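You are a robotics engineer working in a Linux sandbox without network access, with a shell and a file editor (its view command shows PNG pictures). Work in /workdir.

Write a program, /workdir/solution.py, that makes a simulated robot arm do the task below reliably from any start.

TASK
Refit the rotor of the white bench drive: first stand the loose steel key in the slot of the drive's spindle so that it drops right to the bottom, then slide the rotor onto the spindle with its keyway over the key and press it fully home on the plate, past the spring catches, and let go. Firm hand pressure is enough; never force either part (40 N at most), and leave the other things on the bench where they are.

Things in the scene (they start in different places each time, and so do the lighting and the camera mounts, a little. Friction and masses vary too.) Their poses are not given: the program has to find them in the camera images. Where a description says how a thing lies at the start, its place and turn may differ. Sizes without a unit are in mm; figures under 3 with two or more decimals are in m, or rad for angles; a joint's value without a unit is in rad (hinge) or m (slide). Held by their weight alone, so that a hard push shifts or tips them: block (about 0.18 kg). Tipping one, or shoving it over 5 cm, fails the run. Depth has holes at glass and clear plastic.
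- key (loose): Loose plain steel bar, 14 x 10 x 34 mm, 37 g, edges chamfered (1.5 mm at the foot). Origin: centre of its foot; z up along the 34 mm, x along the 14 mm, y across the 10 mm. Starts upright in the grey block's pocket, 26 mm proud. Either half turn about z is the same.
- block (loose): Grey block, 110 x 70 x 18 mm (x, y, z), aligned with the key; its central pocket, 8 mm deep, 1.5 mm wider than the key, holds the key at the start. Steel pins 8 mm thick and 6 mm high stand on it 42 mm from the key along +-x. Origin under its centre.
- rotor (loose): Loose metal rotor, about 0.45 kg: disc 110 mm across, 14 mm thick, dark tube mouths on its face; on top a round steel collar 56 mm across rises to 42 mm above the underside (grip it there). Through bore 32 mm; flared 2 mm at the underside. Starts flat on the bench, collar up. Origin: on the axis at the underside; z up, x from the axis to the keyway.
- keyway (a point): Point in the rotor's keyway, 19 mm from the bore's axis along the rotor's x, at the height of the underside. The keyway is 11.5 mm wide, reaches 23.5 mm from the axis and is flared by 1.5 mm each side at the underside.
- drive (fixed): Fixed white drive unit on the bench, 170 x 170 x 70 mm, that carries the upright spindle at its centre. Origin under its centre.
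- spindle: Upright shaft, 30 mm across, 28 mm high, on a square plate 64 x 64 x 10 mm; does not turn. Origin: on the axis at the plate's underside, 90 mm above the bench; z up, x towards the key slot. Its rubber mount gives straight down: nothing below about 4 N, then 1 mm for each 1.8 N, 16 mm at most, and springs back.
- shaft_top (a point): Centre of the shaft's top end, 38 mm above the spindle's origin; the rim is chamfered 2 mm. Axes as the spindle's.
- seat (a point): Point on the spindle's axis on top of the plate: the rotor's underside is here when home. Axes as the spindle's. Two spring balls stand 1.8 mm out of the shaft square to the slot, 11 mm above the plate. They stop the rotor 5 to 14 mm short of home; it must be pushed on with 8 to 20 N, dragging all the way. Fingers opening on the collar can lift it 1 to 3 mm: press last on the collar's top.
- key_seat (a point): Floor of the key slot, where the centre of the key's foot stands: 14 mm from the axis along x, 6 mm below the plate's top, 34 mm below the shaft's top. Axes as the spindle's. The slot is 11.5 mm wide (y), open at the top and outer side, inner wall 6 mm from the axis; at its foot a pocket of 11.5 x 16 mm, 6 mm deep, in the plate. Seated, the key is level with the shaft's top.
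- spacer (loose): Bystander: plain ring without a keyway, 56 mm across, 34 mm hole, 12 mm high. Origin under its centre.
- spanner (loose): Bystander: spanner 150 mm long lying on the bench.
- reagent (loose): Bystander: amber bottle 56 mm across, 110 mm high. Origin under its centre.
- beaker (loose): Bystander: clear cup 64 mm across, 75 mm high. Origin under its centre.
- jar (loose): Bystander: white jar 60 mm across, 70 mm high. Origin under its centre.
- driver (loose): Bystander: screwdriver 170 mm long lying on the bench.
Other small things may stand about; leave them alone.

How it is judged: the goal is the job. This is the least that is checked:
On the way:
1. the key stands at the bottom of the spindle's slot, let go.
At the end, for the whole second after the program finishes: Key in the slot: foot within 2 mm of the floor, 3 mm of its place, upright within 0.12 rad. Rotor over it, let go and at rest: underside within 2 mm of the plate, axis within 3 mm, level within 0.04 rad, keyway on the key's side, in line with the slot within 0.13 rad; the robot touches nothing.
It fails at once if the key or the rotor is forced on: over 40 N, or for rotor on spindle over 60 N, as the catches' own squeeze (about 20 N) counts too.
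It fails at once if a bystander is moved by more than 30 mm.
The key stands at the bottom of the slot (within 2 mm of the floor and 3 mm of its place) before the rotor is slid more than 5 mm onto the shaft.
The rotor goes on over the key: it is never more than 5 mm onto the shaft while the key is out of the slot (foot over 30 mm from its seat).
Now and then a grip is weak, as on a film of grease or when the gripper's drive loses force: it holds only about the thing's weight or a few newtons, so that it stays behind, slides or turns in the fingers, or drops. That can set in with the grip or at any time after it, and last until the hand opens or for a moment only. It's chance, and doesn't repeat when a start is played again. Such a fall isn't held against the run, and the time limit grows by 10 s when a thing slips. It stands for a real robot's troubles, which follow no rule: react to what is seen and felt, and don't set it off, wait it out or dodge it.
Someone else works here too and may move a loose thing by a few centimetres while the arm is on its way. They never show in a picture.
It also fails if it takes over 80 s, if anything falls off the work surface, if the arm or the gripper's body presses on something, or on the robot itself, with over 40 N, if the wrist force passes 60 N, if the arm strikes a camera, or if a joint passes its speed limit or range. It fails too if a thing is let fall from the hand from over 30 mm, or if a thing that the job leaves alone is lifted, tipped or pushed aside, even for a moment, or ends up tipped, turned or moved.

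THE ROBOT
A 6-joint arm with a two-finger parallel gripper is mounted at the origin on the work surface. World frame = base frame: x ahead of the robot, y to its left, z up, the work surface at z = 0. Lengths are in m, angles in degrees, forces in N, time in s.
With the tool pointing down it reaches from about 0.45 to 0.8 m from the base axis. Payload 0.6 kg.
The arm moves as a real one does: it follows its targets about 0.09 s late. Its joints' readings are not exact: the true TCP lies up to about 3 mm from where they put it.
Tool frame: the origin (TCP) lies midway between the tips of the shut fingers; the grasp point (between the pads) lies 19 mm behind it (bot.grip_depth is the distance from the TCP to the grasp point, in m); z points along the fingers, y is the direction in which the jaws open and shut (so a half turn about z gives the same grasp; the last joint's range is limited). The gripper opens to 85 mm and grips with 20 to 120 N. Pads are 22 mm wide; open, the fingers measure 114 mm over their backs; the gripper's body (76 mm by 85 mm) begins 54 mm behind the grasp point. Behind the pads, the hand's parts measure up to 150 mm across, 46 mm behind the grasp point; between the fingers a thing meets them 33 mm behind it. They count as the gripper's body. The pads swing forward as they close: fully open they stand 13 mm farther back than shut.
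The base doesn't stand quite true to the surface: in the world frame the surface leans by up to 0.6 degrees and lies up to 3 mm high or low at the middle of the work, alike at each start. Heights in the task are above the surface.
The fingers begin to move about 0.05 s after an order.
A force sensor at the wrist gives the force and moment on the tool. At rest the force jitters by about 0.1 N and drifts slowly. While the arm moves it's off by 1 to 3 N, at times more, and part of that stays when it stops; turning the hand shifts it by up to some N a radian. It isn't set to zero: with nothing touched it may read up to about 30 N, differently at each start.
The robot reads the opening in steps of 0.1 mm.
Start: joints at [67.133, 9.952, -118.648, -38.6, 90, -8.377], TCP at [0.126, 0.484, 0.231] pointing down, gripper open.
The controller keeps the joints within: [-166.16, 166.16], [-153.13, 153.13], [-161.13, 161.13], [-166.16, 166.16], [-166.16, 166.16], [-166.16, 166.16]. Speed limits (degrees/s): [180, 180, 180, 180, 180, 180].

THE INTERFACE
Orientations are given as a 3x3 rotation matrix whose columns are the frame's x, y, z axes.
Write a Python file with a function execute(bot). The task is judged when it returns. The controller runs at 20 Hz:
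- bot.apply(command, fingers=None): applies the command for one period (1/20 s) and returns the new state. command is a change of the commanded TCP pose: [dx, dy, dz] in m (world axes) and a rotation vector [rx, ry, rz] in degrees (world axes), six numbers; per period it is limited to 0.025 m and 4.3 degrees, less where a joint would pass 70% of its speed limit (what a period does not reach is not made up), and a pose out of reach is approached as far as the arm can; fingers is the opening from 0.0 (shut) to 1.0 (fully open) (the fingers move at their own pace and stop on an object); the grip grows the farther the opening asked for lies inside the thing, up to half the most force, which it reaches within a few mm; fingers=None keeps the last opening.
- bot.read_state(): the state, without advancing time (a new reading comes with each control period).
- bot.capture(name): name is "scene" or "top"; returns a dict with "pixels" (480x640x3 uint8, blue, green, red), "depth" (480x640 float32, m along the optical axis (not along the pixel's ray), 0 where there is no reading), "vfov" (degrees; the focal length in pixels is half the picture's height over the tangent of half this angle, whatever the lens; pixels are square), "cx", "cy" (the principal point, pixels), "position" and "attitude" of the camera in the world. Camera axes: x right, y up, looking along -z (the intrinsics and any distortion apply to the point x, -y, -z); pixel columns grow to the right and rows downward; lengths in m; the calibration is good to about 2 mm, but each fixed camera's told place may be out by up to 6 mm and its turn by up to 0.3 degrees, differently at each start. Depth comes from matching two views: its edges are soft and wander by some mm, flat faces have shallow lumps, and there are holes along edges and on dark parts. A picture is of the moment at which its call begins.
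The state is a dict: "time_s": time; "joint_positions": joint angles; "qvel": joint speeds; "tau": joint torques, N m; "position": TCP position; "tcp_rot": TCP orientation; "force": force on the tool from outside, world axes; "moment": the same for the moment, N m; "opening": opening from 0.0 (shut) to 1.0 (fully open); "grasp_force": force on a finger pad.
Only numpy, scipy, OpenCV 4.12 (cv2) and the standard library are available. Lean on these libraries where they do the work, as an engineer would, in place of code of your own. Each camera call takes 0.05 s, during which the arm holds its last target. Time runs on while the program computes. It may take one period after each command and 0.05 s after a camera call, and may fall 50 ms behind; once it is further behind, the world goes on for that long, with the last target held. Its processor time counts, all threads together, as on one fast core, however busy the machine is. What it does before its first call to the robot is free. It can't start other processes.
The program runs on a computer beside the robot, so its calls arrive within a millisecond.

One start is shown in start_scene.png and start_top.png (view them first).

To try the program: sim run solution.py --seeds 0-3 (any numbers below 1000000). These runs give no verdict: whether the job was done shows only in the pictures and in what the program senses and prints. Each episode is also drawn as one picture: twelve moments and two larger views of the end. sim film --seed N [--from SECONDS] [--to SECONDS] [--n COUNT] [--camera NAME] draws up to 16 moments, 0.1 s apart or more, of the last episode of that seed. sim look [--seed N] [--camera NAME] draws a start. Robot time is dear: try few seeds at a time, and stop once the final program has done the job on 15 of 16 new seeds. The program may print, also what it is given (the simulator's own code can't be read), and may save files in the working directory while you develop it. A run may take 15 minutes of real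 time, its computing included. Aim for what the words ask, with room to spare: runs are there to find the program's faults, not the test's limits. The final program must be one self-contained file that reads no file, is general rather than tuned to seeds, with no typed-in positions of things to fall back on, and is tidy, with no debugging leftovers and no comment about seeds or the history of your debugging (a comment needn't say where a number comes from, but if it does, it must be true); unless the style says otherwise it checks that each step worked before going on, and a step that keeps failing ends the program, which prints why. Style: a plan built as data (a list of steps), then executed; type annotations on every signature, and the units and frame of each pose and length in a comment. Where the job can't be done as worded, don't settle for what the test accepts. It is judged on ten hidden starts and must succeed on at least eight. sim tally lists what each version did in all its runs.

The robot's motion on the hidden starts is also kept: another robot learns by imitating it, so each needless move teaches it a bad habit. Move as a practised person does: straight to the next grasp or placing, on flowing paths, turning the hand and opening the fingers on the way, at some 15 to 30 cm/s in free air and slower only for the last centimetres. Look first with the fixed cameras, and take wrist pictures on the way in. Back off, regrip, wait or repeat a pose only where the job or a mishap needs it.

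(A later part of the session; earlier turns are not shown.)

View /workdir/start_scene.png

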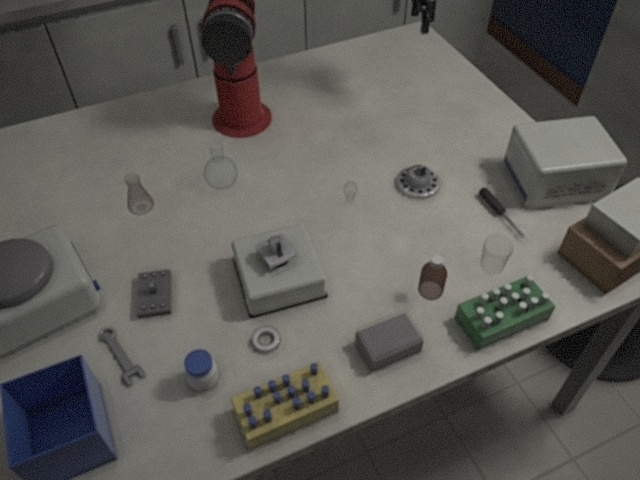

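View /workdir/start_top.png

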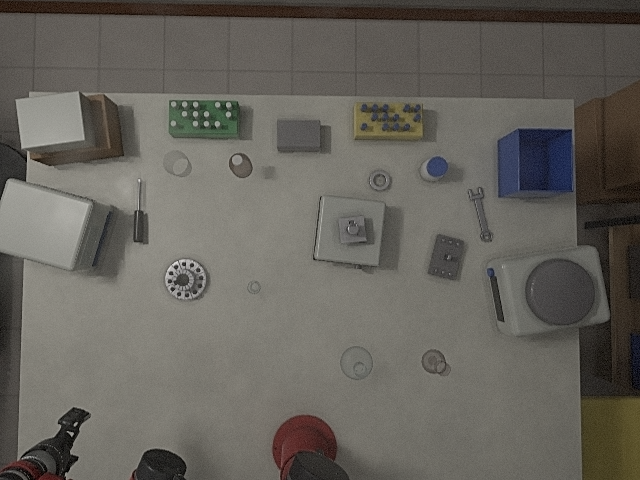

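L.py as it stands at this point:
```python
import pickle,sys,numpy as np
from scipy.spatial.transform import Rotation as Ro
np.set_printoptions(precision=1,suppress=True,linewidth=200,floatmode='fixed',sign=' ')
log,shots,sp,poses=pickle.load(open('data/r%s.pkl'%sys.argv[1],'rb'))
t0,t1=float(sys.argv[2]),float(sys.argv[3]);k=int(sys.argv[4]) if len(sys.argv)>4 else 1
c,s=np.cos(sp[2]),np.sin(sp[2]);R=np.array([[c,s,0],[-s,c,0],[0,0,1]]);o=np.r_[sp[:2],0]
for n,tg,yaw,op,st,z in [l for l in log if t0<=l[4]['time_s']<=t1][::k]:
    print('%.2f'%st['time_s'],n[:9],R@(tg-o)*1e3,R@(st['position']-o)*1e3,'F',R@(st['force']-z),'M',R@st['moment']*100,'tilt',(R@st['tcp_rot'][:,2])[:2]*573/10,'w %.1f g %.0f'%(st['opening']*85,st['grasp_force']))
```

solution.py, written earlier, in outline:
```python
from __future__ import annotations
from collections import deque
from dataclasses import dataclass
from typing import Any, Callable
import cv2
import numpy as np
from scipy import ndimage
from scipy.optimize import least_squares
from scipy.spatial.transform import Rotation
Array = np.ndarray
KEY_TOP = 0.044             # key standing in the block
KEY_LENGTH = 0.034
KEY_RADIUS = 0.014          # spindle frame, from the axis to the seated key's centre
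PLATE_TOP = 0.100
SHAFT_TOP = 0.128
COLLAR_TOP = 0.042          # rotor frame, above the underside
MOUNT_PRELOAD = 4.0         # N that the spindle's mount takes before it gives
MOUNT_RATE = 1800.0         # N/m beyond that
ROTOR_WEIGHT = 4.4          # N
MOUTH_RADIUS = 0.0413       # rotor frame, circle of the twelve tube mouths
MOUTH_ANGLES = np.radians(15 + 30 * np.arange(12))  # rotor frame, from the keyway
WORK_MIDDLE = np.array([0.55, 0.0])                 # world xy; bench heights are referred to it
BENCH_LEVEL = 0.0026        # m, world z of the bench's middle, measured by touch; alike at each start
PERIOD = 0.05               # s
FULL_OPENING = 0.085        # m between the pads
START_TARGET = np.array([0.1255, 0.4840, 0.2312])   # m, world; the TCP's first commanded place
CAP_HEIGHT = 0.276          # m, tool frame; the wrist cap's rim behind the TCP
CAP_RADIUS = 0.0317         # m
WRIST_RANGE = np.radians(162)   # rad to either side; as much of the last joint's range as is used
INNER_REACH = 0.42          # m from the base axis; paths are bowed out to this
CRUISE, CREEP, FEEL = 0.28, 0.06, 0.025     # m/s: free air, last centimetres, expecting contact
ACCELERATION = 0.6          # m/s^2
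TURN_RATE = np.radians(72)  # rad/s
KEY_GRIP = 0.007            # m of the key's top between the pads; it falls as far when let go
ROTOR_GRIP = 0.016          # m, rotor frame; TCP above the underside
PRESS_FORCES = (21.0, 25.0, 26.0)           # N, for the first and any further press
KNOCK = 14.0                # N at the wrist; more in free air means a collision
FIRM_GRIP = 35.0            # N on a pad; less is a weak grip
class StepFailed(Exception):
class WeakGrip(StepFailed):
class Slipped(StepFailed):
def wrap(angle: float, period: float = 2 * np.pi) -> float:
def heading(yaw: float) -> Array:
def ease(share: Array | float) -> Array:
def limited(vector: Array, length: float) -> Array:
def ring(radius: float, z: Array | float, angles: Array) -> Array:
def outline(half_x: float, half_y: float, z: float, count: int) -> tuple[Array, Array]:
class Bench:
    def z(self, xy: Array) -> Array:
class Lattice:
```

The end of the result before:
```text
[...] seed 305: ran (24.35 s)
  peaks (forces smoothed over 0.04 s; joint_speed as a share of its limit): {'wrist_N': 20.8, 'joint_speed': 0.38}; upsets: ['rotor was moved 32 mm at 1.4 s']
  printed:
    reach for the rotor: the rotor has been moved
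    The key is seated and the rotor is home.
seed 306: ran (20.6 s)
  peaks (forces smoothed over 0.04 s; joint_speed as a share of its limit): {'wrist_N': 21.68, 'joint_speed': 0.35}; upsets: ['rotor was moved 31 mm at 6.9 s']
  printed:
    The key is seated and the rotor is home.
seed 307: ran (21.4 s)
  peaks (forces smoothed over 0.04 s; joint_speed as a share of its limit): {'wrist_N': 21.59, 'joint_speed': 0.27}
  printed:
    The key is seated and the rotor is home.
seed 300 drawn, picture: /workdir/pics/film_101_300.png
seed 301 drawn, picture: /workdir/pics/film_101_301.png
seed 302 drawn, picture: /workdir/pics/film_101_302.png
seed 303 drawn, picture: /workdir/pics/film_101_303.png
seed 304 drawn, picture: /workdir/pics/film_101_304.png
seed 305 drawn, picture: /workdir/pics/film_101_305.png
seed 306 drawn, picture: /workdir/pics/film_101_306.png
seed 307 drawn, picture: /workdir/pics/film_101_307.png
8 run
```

```bash
cd /workdir && sed 's/    try: _exec(B)/    PLAN[4].attempts=1\n    try: _exec(B)/' devtail.txt > t.txt && cat solution.py t.txt > dev.py && sim run dev.py --seeds 303 | tee o.txt; T=$(grep tag o.txt | awk '{print $2}'); python3 L.py $T 4.8 11 2
```

View /workdir/pics/film_101_303.png

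```text
seed 303: ran (14.45 s)
  peaks (forces smoothed over 0.04 s; joint_speed as a share of its limit): {'wrist_N': 5.72, 'joint_speed': 0.21}
  printed:
     0.00 survey             p[124.9 482.5 227.3] yaw75 F[0. 0. 0.] w85.0 g0 off[0. 0. 0. 0.] lift2.6
     3.45 pick the key       p[586.2 248.2  38.5] yaw8 F[0.5 0.1 1.4] w7.3 g59 off[ 3.3 -2.1 -0.   1.2] lift2.6
    13.05 enter the slot     p[ 542.5 -138.7  163.4] yaw-76 F[ 0.2 -0.1  0.1] w6.7 g59 off[ 3.2 -1.1  2.7  0.2] lift2.6
    enter the slot: the key does not go into the slot
    Stopped: 'enter the slot' failed 1 times.
    WEAK [('enter the slot', 5.7)] [('enter the slot', 5.75)] 2
    tag 13870
seed 303 drawn, picture: /workdir/pics/film_102_303.png
1 run
4.80 enter the [-176.1   60.7  185.0] [-205.4   70.5  186.9] F [ 0.0  1.0 -0.3] M [-11.2  22.0  -8.9] tilt [-0.0  0.1] w 7.3 g 59
4.95 enter the [-142.8   49.5  185.0] [-169.1   57.8  186.7] F [-5.6  1.0  0.0] M [-6.9 59.5 -4.1] tilt [-0.1  0.1] w 7.3 g 59
5.05 enter the [-116.2   40.5  185.0] [-137.9   48.0  186.7] F [ 3.0  0.3 -0.1] M [-15.9   1.6  -2.6] tilt [ 0.1  0.1] w 7.3 g 59
5.15 enter the [-89.6  31.5 184.9] [-112.3   39.1  186.7] F [-1.4  0.3  1.0] M [-10.6  19.3   0.6] tilt [ 0.0  0.1] w 7.3 g 59
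5.25 enter the [-63.1  22.5 184.6] [-85.7  30.2 186.7] F [-0.4  0.6  0.4] M [-10.7  23.5   1.8] tilt [ 0.0  0.1] w 7.3 g 59
5.35 enter the [-31.3  11.8 183.8] [-59.0  21.2 186.4] F [-1.4 -0.1 -0.8] M [-7.0 25.1  5.2] tilt [ 0.0  0.1] w 7.3 g 59
5.50 enter the [ -7.0   3.8 182.5] [-26.0   9.6 185.5] F [-4.4  1.4  0.5] M [  0.5  51.2   8.8] tilt [-0.0  0.1] w 7.3 g 59
5.60 enter the [  5.8  -0.4 181.1] [ -4.4   2.4 184.4] F [ 1.2 -0.7  0.7] M [-14.7   1.9  10.8] tilt [ 0.1  0.1] w 7.3 g 59
5.70 enter the [ 12.5  -2.6 179.1] [  6.6  -0.9 182.6] F [-0.3 -0.4  0.3] M [-7.9 15.8 12.1] tilt [ 0.1  0.1] w 9.7 g 7
5.80 enter the [ 13.2  -2.9 173.5] [ 12.4  -2.2 179.6] F [-0.1 -0.2  0.6] M [-10.1  18.4  11.6] tilt [ 0.1  0.1] w 7.3 g 48
5.90 enter the [ 13.2  -2.9 167.9] [ 13.1  -1.8 174.0] F [-0.2  0.2  0.6] M [-4.2 21.0 11.1] tilt [ 0.1  0.2] w 6.7 g 59
6.00 enter the [ 13.2  -2.9 165.8] [ 12.4  -3.0 166.9] F [-0.4 -0.4 -0.5] M [-8.8 20.0 12.2] tilt [-0.1 -0.1] w 6.7 g 59
6.10 enter the [ 13.2  -2.9 163.0] [ 12.5  -2.5 165.2] F [-0.8  0.4  0.2] M [-4.9 23.3 12.1] tilt [-0.0 -0.0] w 6.7 g 59
6.20 enter the [ 13.2  -2.9 161.2] [ 13.0  -2.3 163.4] F [-0.4 -0.4  0.0] M [-5.4 21.3 11.7] tilt [ 0.0  0.1] w 6.7 g 59
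6.30 enter the [ 13.2  -2.9 158.7] [ 13.1  -2.5 161.0] F [-0.9 -0.5  1.9] M [-11.8  24.9  13.8] tilt [ 0.0  0.0] w 6.7 g 59
6.40 enter the [ 13.2  -2.9 157.6] [ 14.0  -1.4 160.4] F [-0.7 -0.3  5.4] M [-21.0  34.8  11.7] tilt [ 0.2  0.3] w 6.7 g 59
6.50 enter the [ 13.2  -2.9 159.2] [ 13.9  -1.6 159.7] F [-0.5 -0.7  5.8] M [-13.1  30.1  12.3] tilt [ 0.1  0.2] w 6.7 g 59
6.60 enter the [ 13.2  -2.9 161.6] [ 13.6  -2.1 160.1] F [ 0.2  0.6  4.5] M [ 13.8  15.9  11.6] tilt [ 0.1  0.1] w 6.7 g 59
6.70 enter the [ 13.2  -2.9 164.0] [ 12.9  -3.3 161.1] F [-0.6  0.1  1.4] M [-0.6 17.6 12.6] tilt [-0.1 -0.1] w 6.7 g 59
6.80 enter the [ 13.2  -2.9 165.6] [ 12.2  -4.2 162.1] F [-0.4 -0.6 -0.0] M [-6.5 22.1 13.0] tilt [-0.2 -0.3] w 6.7 g 59
6.90 enter the [ 13.2  -2.6 165.8] [ 12.9  -3.2 164.9] F [-0.1 -0.3  0.5] M [-5.2 20.2 12.9] tilt [-0.1 -0.1] w 6.7 g 59
7.00 enter the [ 13.2  -1.1 165.8] [ 13.2  -2.8 165.4] F [-0.5 -0.3 -0.0] M [-5.5 21.7 12.1] tilt [-0.1 -0.1] w 6.7 g 59
7.10 enter the [  13.2    0.4  165.8] [ 13.8  -1.1 166.4] F [-0.1 -0.0  0.6] M [-5.7 21.9 11.5] tilt [ 0.0  0.0] w 6.7 g 59
7.20 enter the [  13.2    0.6  164.6] [  13.7    0.3  166.4] F [-0.3 -0.2  0.2] M [-6.4 22.6 11.6] tilt [ 0.0  0.0] w 6.7 g 59
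7.30 enter the [  13.2    0.6  162.1] [  13.5    0.7  164.6] F [ 0.1 -0.3  0.2] M [-6.0 21.7 12.2] tilt [ 0.0  0.0] w 6.7 g 59
7.40 enter the [  13.2    0.6  159.6] [  13.6    1.0  162.2] F [-0.5 -0.5  0.3] M [-5.0 21.3 11.4] tilt [ 0.0  0.0] w 6.7 g 59
7.50 enter the [  13.2    0.6  157.1] [  14.1    1.6  160.7] F [-0.7 -1.0  4.6] M [-19.8  32.1  11.9] tilt [ 0.1  0.2] w 6.7 g 59
7.60 enter the [  13.2    0.6  158.0] [  14.2    1.9  159.3] F [-0.0 -0.4  6.3] M [-7.2 23.2 12.5] tilt [ 0.2  0.2] w 6.7 g 60
7.70 enter the [  13.2    0.6  160.1] [  14.1    1.8  159.6] F [-0.3 -0.0  5.8] M [-2.6 20.8 12.6] tilt [ 0.2  0.2] w 6.7 g 59
7.80 enter the [  13.2    0.6  162.7] [  13.7    1.2  160.8] F [-0.1  0.6  4.2] M [  9.1  13.1  11.3] tilt [ 0.1  0.1] w 6.7 g 59
7.90 enter the [  13.2    0.6  164.8] [ 12.6  -0.4 161.2] F [-0.1 -0.5 -0.1] M [-7.0 22.7 12.1] tilt [-0.1 -0.2] w 6.7 g 59
8.00 enter the [  13.2    0.6  165.7] [ 12.6  -0.3 163.4] F [-0.2 -0.3 -0.2] M [-6.1 22.1 12.8] tilt [-0.1 -0.2] w 6.7 g 59
8.10 enter the [ 13.2  -1.2 165.7] [  13.0    0.3  165.3] F [ 0.1 -0.0  0.3] M [-5.2 20.1 11.3] tilt [-0.0 -0.0] w 6.7 g 59
8.20 enter the [ 13.2  -4.5 165.7] [ 12.6  -1.5 165.6] F [-0.5  0.2  0.4] M [-5.0 22.7 13.1] tilt [-0.0 -0.0] w 6.7 g 59
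8.30 enter the [ 13.2  -6.4 165.7] [ 12.7  -4.9 165.5] F [-0.6 -0.5  0.7] M [-7.4 22.2 11.8] tilt [-0.0 -0.1] w 6.7 g 59
8.40 enter the [ 13.2  -6.4 163.2] [ 13.1  -6.0 165.6] F [-0.0 -0.0  0.6] M [-5.4 20.8 11.2] tilt [ 0.0  0.0] w 6.7 g 59
8.50 enter the [ 13.2  -6.4 160.7] [ 13.4  -5.8 164.1] F [ 0.1 -0.0  0.7] M [-4.5 21.2 11.0] tilt [ 0.1  0.1] w 6.7 g 59
8.60 enter the [ 13.2  -6.4 158.2] [ 13.3  -6.2 160.8] F [-0.5 -0.8  3.1] M [-14.3  20.7  12.7] tilt [ 0.0  0.0] w 6.7 g 59
8.70 enter the [ 13.2  -6.4 157.2] [ 14.1  -4.9 160.1] F [-1.0 -0.7  6.2] M [-22.7  33.0  11.1] tilt [ 0.2  0.3] w 6.7 g 59
8.80 enter the [ 13.2  -6.4 158.8] [ 14.1  -5.1 159.4] F [-0.4 -0.5  6.4] M [-19.5  29.5  12.6] tilt [ 0.2  0.2] w 6.7 g 60
8.90 enter the [ 13.2  -6.4 161.3] [ 13.7  -5.5 159.9] F [-0.2  0.6  4.7] M [ 15.8  12.9  12.5] tilt [ 0.1  0.2] w 6.7 g 59
9.00 enter the [ 13.2  -6.4 163.8] [ 13.1  -6.6 161.0] F [ 0.2 -0.0  2.2] M [  0.4  17.2  11.7] tilt [-0.0 -0.0] w 6.7 g 59
9.10 enter the [ 13.2  -6.4 165.4] [ 12.3  -7.6 162.0] F [-0.4 -0.1 -0.3] M [-8.0 22.1 11.6] tilt [-0.2 -0.3] w 6.7 g 59
9.20 enter the [ 13.4  -6.1 165.7] [ 12.9  -6.7 164.7] F [ 0.2 -0.0  0.4] M [-4.3 20.4 12.3] tilt [-0.0 -0.1] w 6.7 g 59
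9.30 enter the [ 14.7  -4.6 165.7] [ 13.4  -6.2 165.3] F [ 0.0 -0.1 -0.4] M [-7.2 21.9 12.8] tilt [-0.0 -0.1] w 6.7 g 59
9.40 enter the [ 16.0  -3.1 165.7] [ 15.0  -4.2 166.3] F [ 0.3  0.4  0.4] M [-4.8 20.7 12.1] tilt [ 0.0  0.0] w 6.7 g 59
9.50 enter the [ 16.2  -2.9 164.4] [ 16.2  -3.0 166.1] F [-0.0 -0.1  0.2] M [-5.3 21.4 12.5] tilt [ 0.0  0.0] w 6.7 g 59
9.60 enter the [ 16.2  -2.9 161.9] [ 16.4  -2.7 164.4] F [-0.2 -0.2 -0.1] M [-6.5 22.4 12.5] tilt [ 0.0 -0.0] w 6.7 g 59
9.70 enter the [ 16.2  -2.9 159.4] [ 16.6  -2.5 162.0] F [ 0.1 -0.3  0.4] M [-3.5 21.9 12.6] tilt [ 0.0  0.0] w 6.7 g 59
9.80 enter the [ 16.2  -2.9 156.9] [ 17.1  -2.5 159.7] F [ 1.2  0.0  1.4] M [-9.6 -4.2 12.3] tilt [ 0.1  0.1] w 6.7 g 59
9.90 enter the [ 16.5  -2.8 154.4] [ 17.8  -2.0 158.2] F [ 2.4 -0.3  3.0] M [ -7.3 -35.5  12.7] tilt [ 0.2  0.2] w 6.7 g 59
10.00 enter the [ 17.2  -3.0 151.9] [ 18.2  -2.4 155.4] F [ 3.1  0.3  1.6] M [ -0.6 -65.8  11.2] tilt [ 0.2  0.1] w 6.7 g 59
10.10 enter the [ 18.3  -3.0 149.4] [ 18.7  -3.4 151.6] F [ 4.1 -0.6  1.6] M [ -8.0 -72.0  10.8] tilt [ 0.1 -0.1] w 6.7 g 59
10.20 enter the [ 19.5  -3.1 146.9] [ 19.2  -3.2 149.1] F [ 3.4 -0.5  1.2] M [ -5.2 -55.3  11.7] tilt [ 0.1 -0.0] w 6.7 g 59
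10.30 enter the [ 20.5  -3.2 144.4] [ 19.7  -3.3 146.2] F [ 2.9  0.0  1.1] M [ -5.2 -41.0  11.7] tilt [-0.0 -0.0] w 6.7 g 59
10.40 enter the [ 20.7  -3.2 143.7] [ 20.2  -3.1 143.8] F [ 1.7 -0.0  1.7] M [ -3.3 -28.0  12.0] tilt [-0.1 -0.0] w 6.7 g 59
10.50 enter the [ 20.5  -3.2 147.5] [ 20.2  -3.5 143.3] F [ 2.7  0.2  0.3] M [ -1.2 -43.0  11.0] tilt [-0.1 -0.1] w 6.7 g 59
10.60 enter the [ 20.5  -3.2 153.3] [ 19.7  -4.4 146.4] F [ 2.8  0.1 -0.5] M [ -5.1 -43.4   9.9] tilt [-0.2 -0.2] w 6.7 g 59
10.70 enter the [ 20.5  -3.2 159.0] [ 19.6  -3.6 153.3] F [ 1.3  0.0  0.5] M [-6.0 -6.7 11.5] tilt [-0.1 -0.1] w 6.7 g 59
10.80 enter the [ 20.5  -3.2 162.8] [ 19.6  -3.0 159.7] F [ 0.7 -0.5  0.1] M [-6.5 21.3 11.6] tilt [-0.1  0.0] w 6.7 g 59
10.90 enter the [ 19.9  -2.6 163.4] [ 19.9  -2.8 163.3] F [ 0.1  0.1  0.6] M [-6.9 20.0 12.0] tilt [-0.1  0.1] w 6.7 g 59
11.00 enter the [  16.8    0.5  163.4] [ 19.2  -2.3 163.5] F [ 0.2 -0.4  0.2] M [-10.0  18.4  11.5] tilt [-0.1  0.0] w 6.7 g 59
```

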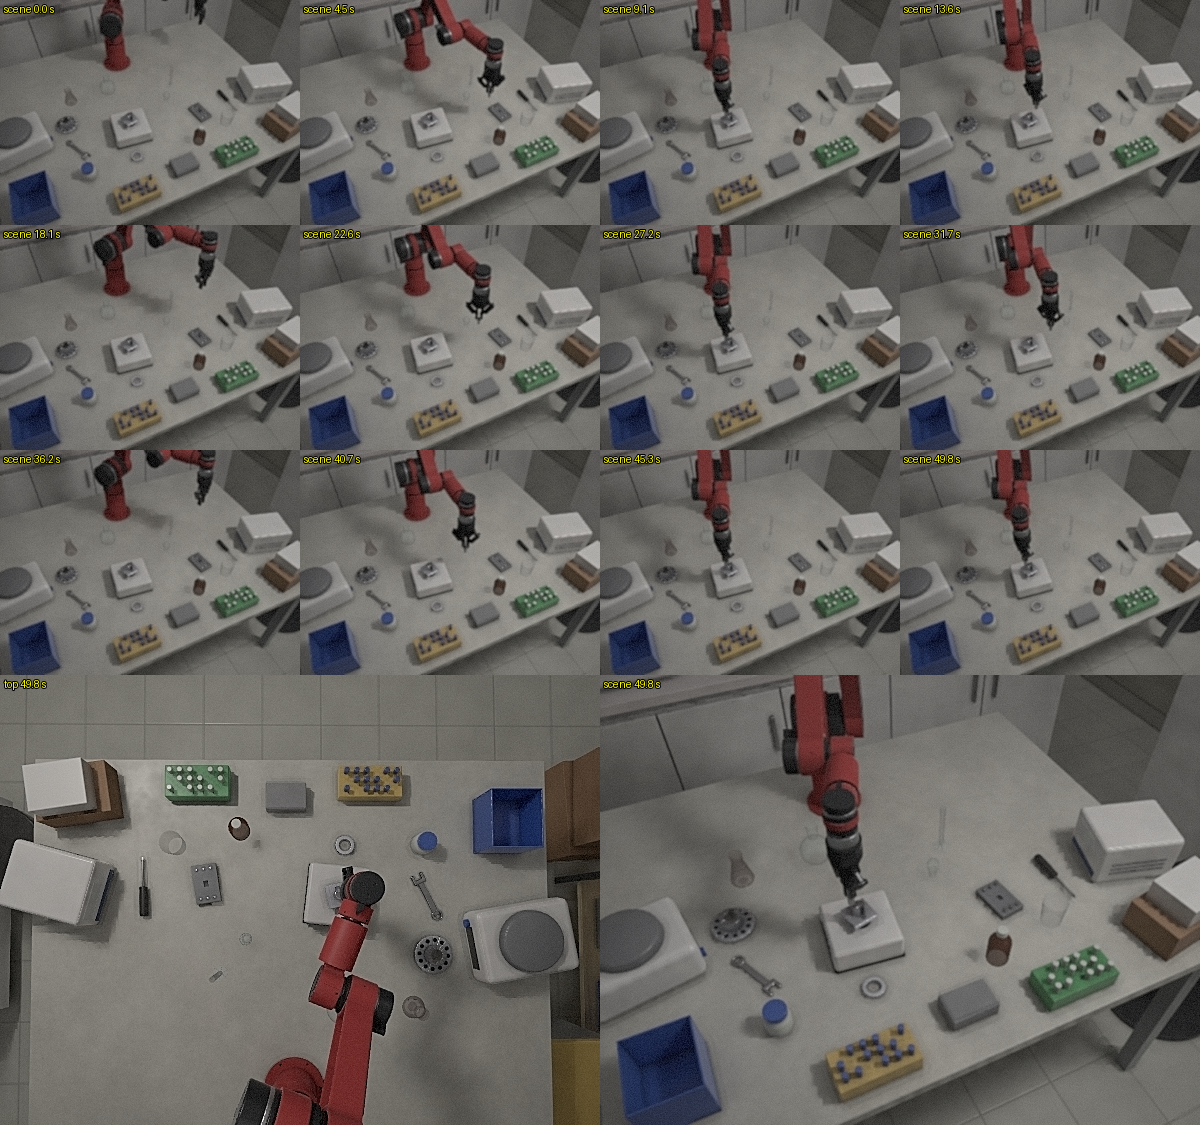

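```bash
cd /workdir && cat z2.py | head -30; cat > Y.py <<'E'
import pickle,numpy as np,cv2
from solution import *
log,shots,sp,poses=pickle.load(open('data/r13870.pkl','rb'))
v=View([s[2] for s in shots[:2]]);print(sp,np.degrees(sp[2]))
p=v.project(np.r_[sp[:2],.115]);a=cv2.getRectSubPix(v.pixels,(60,60),tuple(p.round()));K=12
a=cv2.resize(np.clip(a*1.5,0,255).astype('u1'),None,fx=K,fy=K,interpolation=cv2.INTER_CUBIC);b=a.copy()
c,s=heading(sp[2])
for x,y,z in [(.032,.032,.1),(-.032,.032,.1),(.032,-.032,.1),(-.032,-.032,.1),(0,0,.128),(.012,0,.128),(.018,0,.1)]:
    q=(v.project(np.array([sp[0]+c*x-s*y,sp[1]+s*x+c*y,z]))-p.round()+30)*K;cv2.circle(b,tuple(q.astype(int)),4,(0,0,255),-1)
cv2.imwrite('va.png',np.hstack([a,b]))
E
python3 Y.py
```

View /workdir/va.png

```text
from z import *
G=.004
def hmap(c):
    P=cloud(c,c['depth'])[c['depth']>0]
    m=(P[:,0]>.25)&(P[:,0]<.9)&(abs(P[:,1])<.6); P=P[m]
    t=P[abs(P[:,2])<.02]
    for tol in(.008,.004,.004):
        A=np.c_[t[:,:2],np.ones(len(t))];k=np.linalg.lstsq(A,t[:,2],rcond=None)[0];t=P[abs(P[:,2]-P[:,:2]@k[:2]-k[2])<tol]
    h=P[:,2]-P[:,:2]@k[:2]-k[2]
    i=((P[:,0]-.25)/G).astype(int);j=((P[:,1]+.6)/G).astype(int)
    S=np.zeros((163,300));N=S.copy();np.add.at(S,(i,j),h);np.add.at(N,(i,j),1)
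    return (S/np.maximum(N,1)).astype('f4'),k
def find(H,T):
    r=cv2.matchTemplate(H,T.astype('f4'),cv2.TM_SQDIFF)/T.size
    i,j=np.unravel_index(r.argmin(),r.shape);n=T.shape[0]//2
    return np.sqrt(r.min()),np.array([.25+(i+n+.5)*G,-.6+(j+n+.5)*G])
def grid(n): return np.meshgrid(np.arange(-n,n+1)*G,np.arange(-n,n+1)*G,indexing='ij')
def coarse(c):
    H,k=hmap(c)
    X,Y=grid(20);R=np.hypot(X,Y)
    dr=find(H,ndi.gaussian_filter(np.where(R<.015,.128,np.where(R<.036,.1,.07)),1.5))
    X,Y=grid(15);R=np.hypot(X,Y)
    ro=find(H,ndi.gaussian_filter(np.where(R<.016,.0,np.where(R<.028,.042,np.where(R<.055,.014,0))),1.5))
    bl=[]
    for a in np.radians(np.arange(0,180,10)):
        u=X*np.cos(a)+Y*np.sin(a);v=-X*np.sin(a)+Y*np.cos(a)
        bl.append(find(H,ndi.gaussian_filter(.018*((abs(u)<.055)&(abs(v)<.035))+.026*((abs(u)<.007)&(abs(v)<.005)),1.5))+(a,))
    return k,dr,ro,min(bl,key=lambda b:b[0])
def ortho(c,p,z,half,n):
    s=np.linspace(half,-half,n);X,Y=np.meshgrid(s,s,indexing='ij')
[ 0.550125   -0.12375    -1.33735854] -76.62499999999999
```

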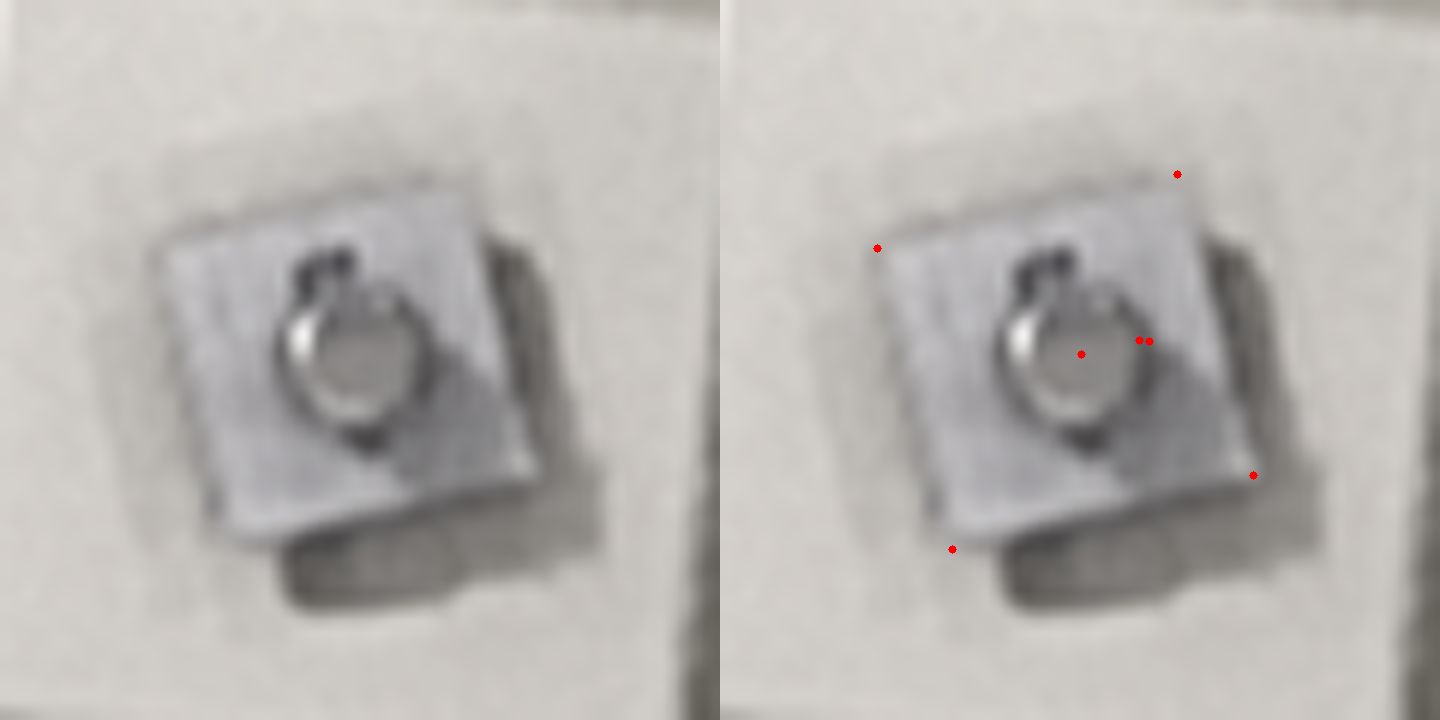

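```bash
cd /workdir && cat > Y.py <<'E'
import pickle,glob,numpy as np,cv2
from solution import *
def tops(x):
    if isinstance(x,dict) and 'depth' in x: return [x] if x['attitude'][2,2]>.9 else []
    if isinstance(x,dict): x=list(x.values())
    return [t for y in x for t in tops(y)] if isinstance(x,(list,tuple)) else []
seen={};D=[]
for f in sorted(glob.glob('data/h*.pkl')+glob.glob('data/g*.pkl')+glob.glob('data/r*.pkl')):
    d=pickle.load(open(f,'rb'));t=tops(d[1][:2] if '/r' in f else d)[:2];k=round(t[0]['position'][0],7)
    if k in seen: continue
    seen[k]=1;v=View(t);sp=find_spindle(v,Relief(v))
    if '13870' in f: sp[2]+=np.pi/2
    D.append((f,t,sp))
pickle.dump(D,open('data/sp.pk','wb'));print(len(D),np.sort(np.degrees([d[2][2] for d in D])).round())
s=np.linspace(.04,-.04,160);X,Y=np.meshgrid(s,s,indexing='ij');ims=[]
for f,t,sp in D:
    v=View(t);P=np.c_[X.ravel(),Y.ravel(),np.full(X.size,.1)]
    g=v.sample(v.grey,at_pose(sp),P).reshape(160,160);g=np.clip(170+(g-np.median(g))*170,0,255).astype('u1');ims.append(g)
ims+=[0*g]*(-len(ims)%10)
cv2.imwrite('va.png',np.vstack([np.hstack(ims[i:i+10]) for i in range(0,len(ims),10)]))
E
python3 Y.py
```

View /workdir/va.png

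```text
48 [-37. -36. -36. -35. -33. -32. -31. -31. -27. -21. -21. -19. -17. -16.
 -16. -13. -10. -10.  -6.  -5.  -4.  -3.  -3.  -2.   1.   2.   2.   4.
   6.   7.   8.  10.  11.  11.  11.  11.  13.  16.  17.  17.  18.  19.
  23.  29.  32.  32.  36.  38.]
```

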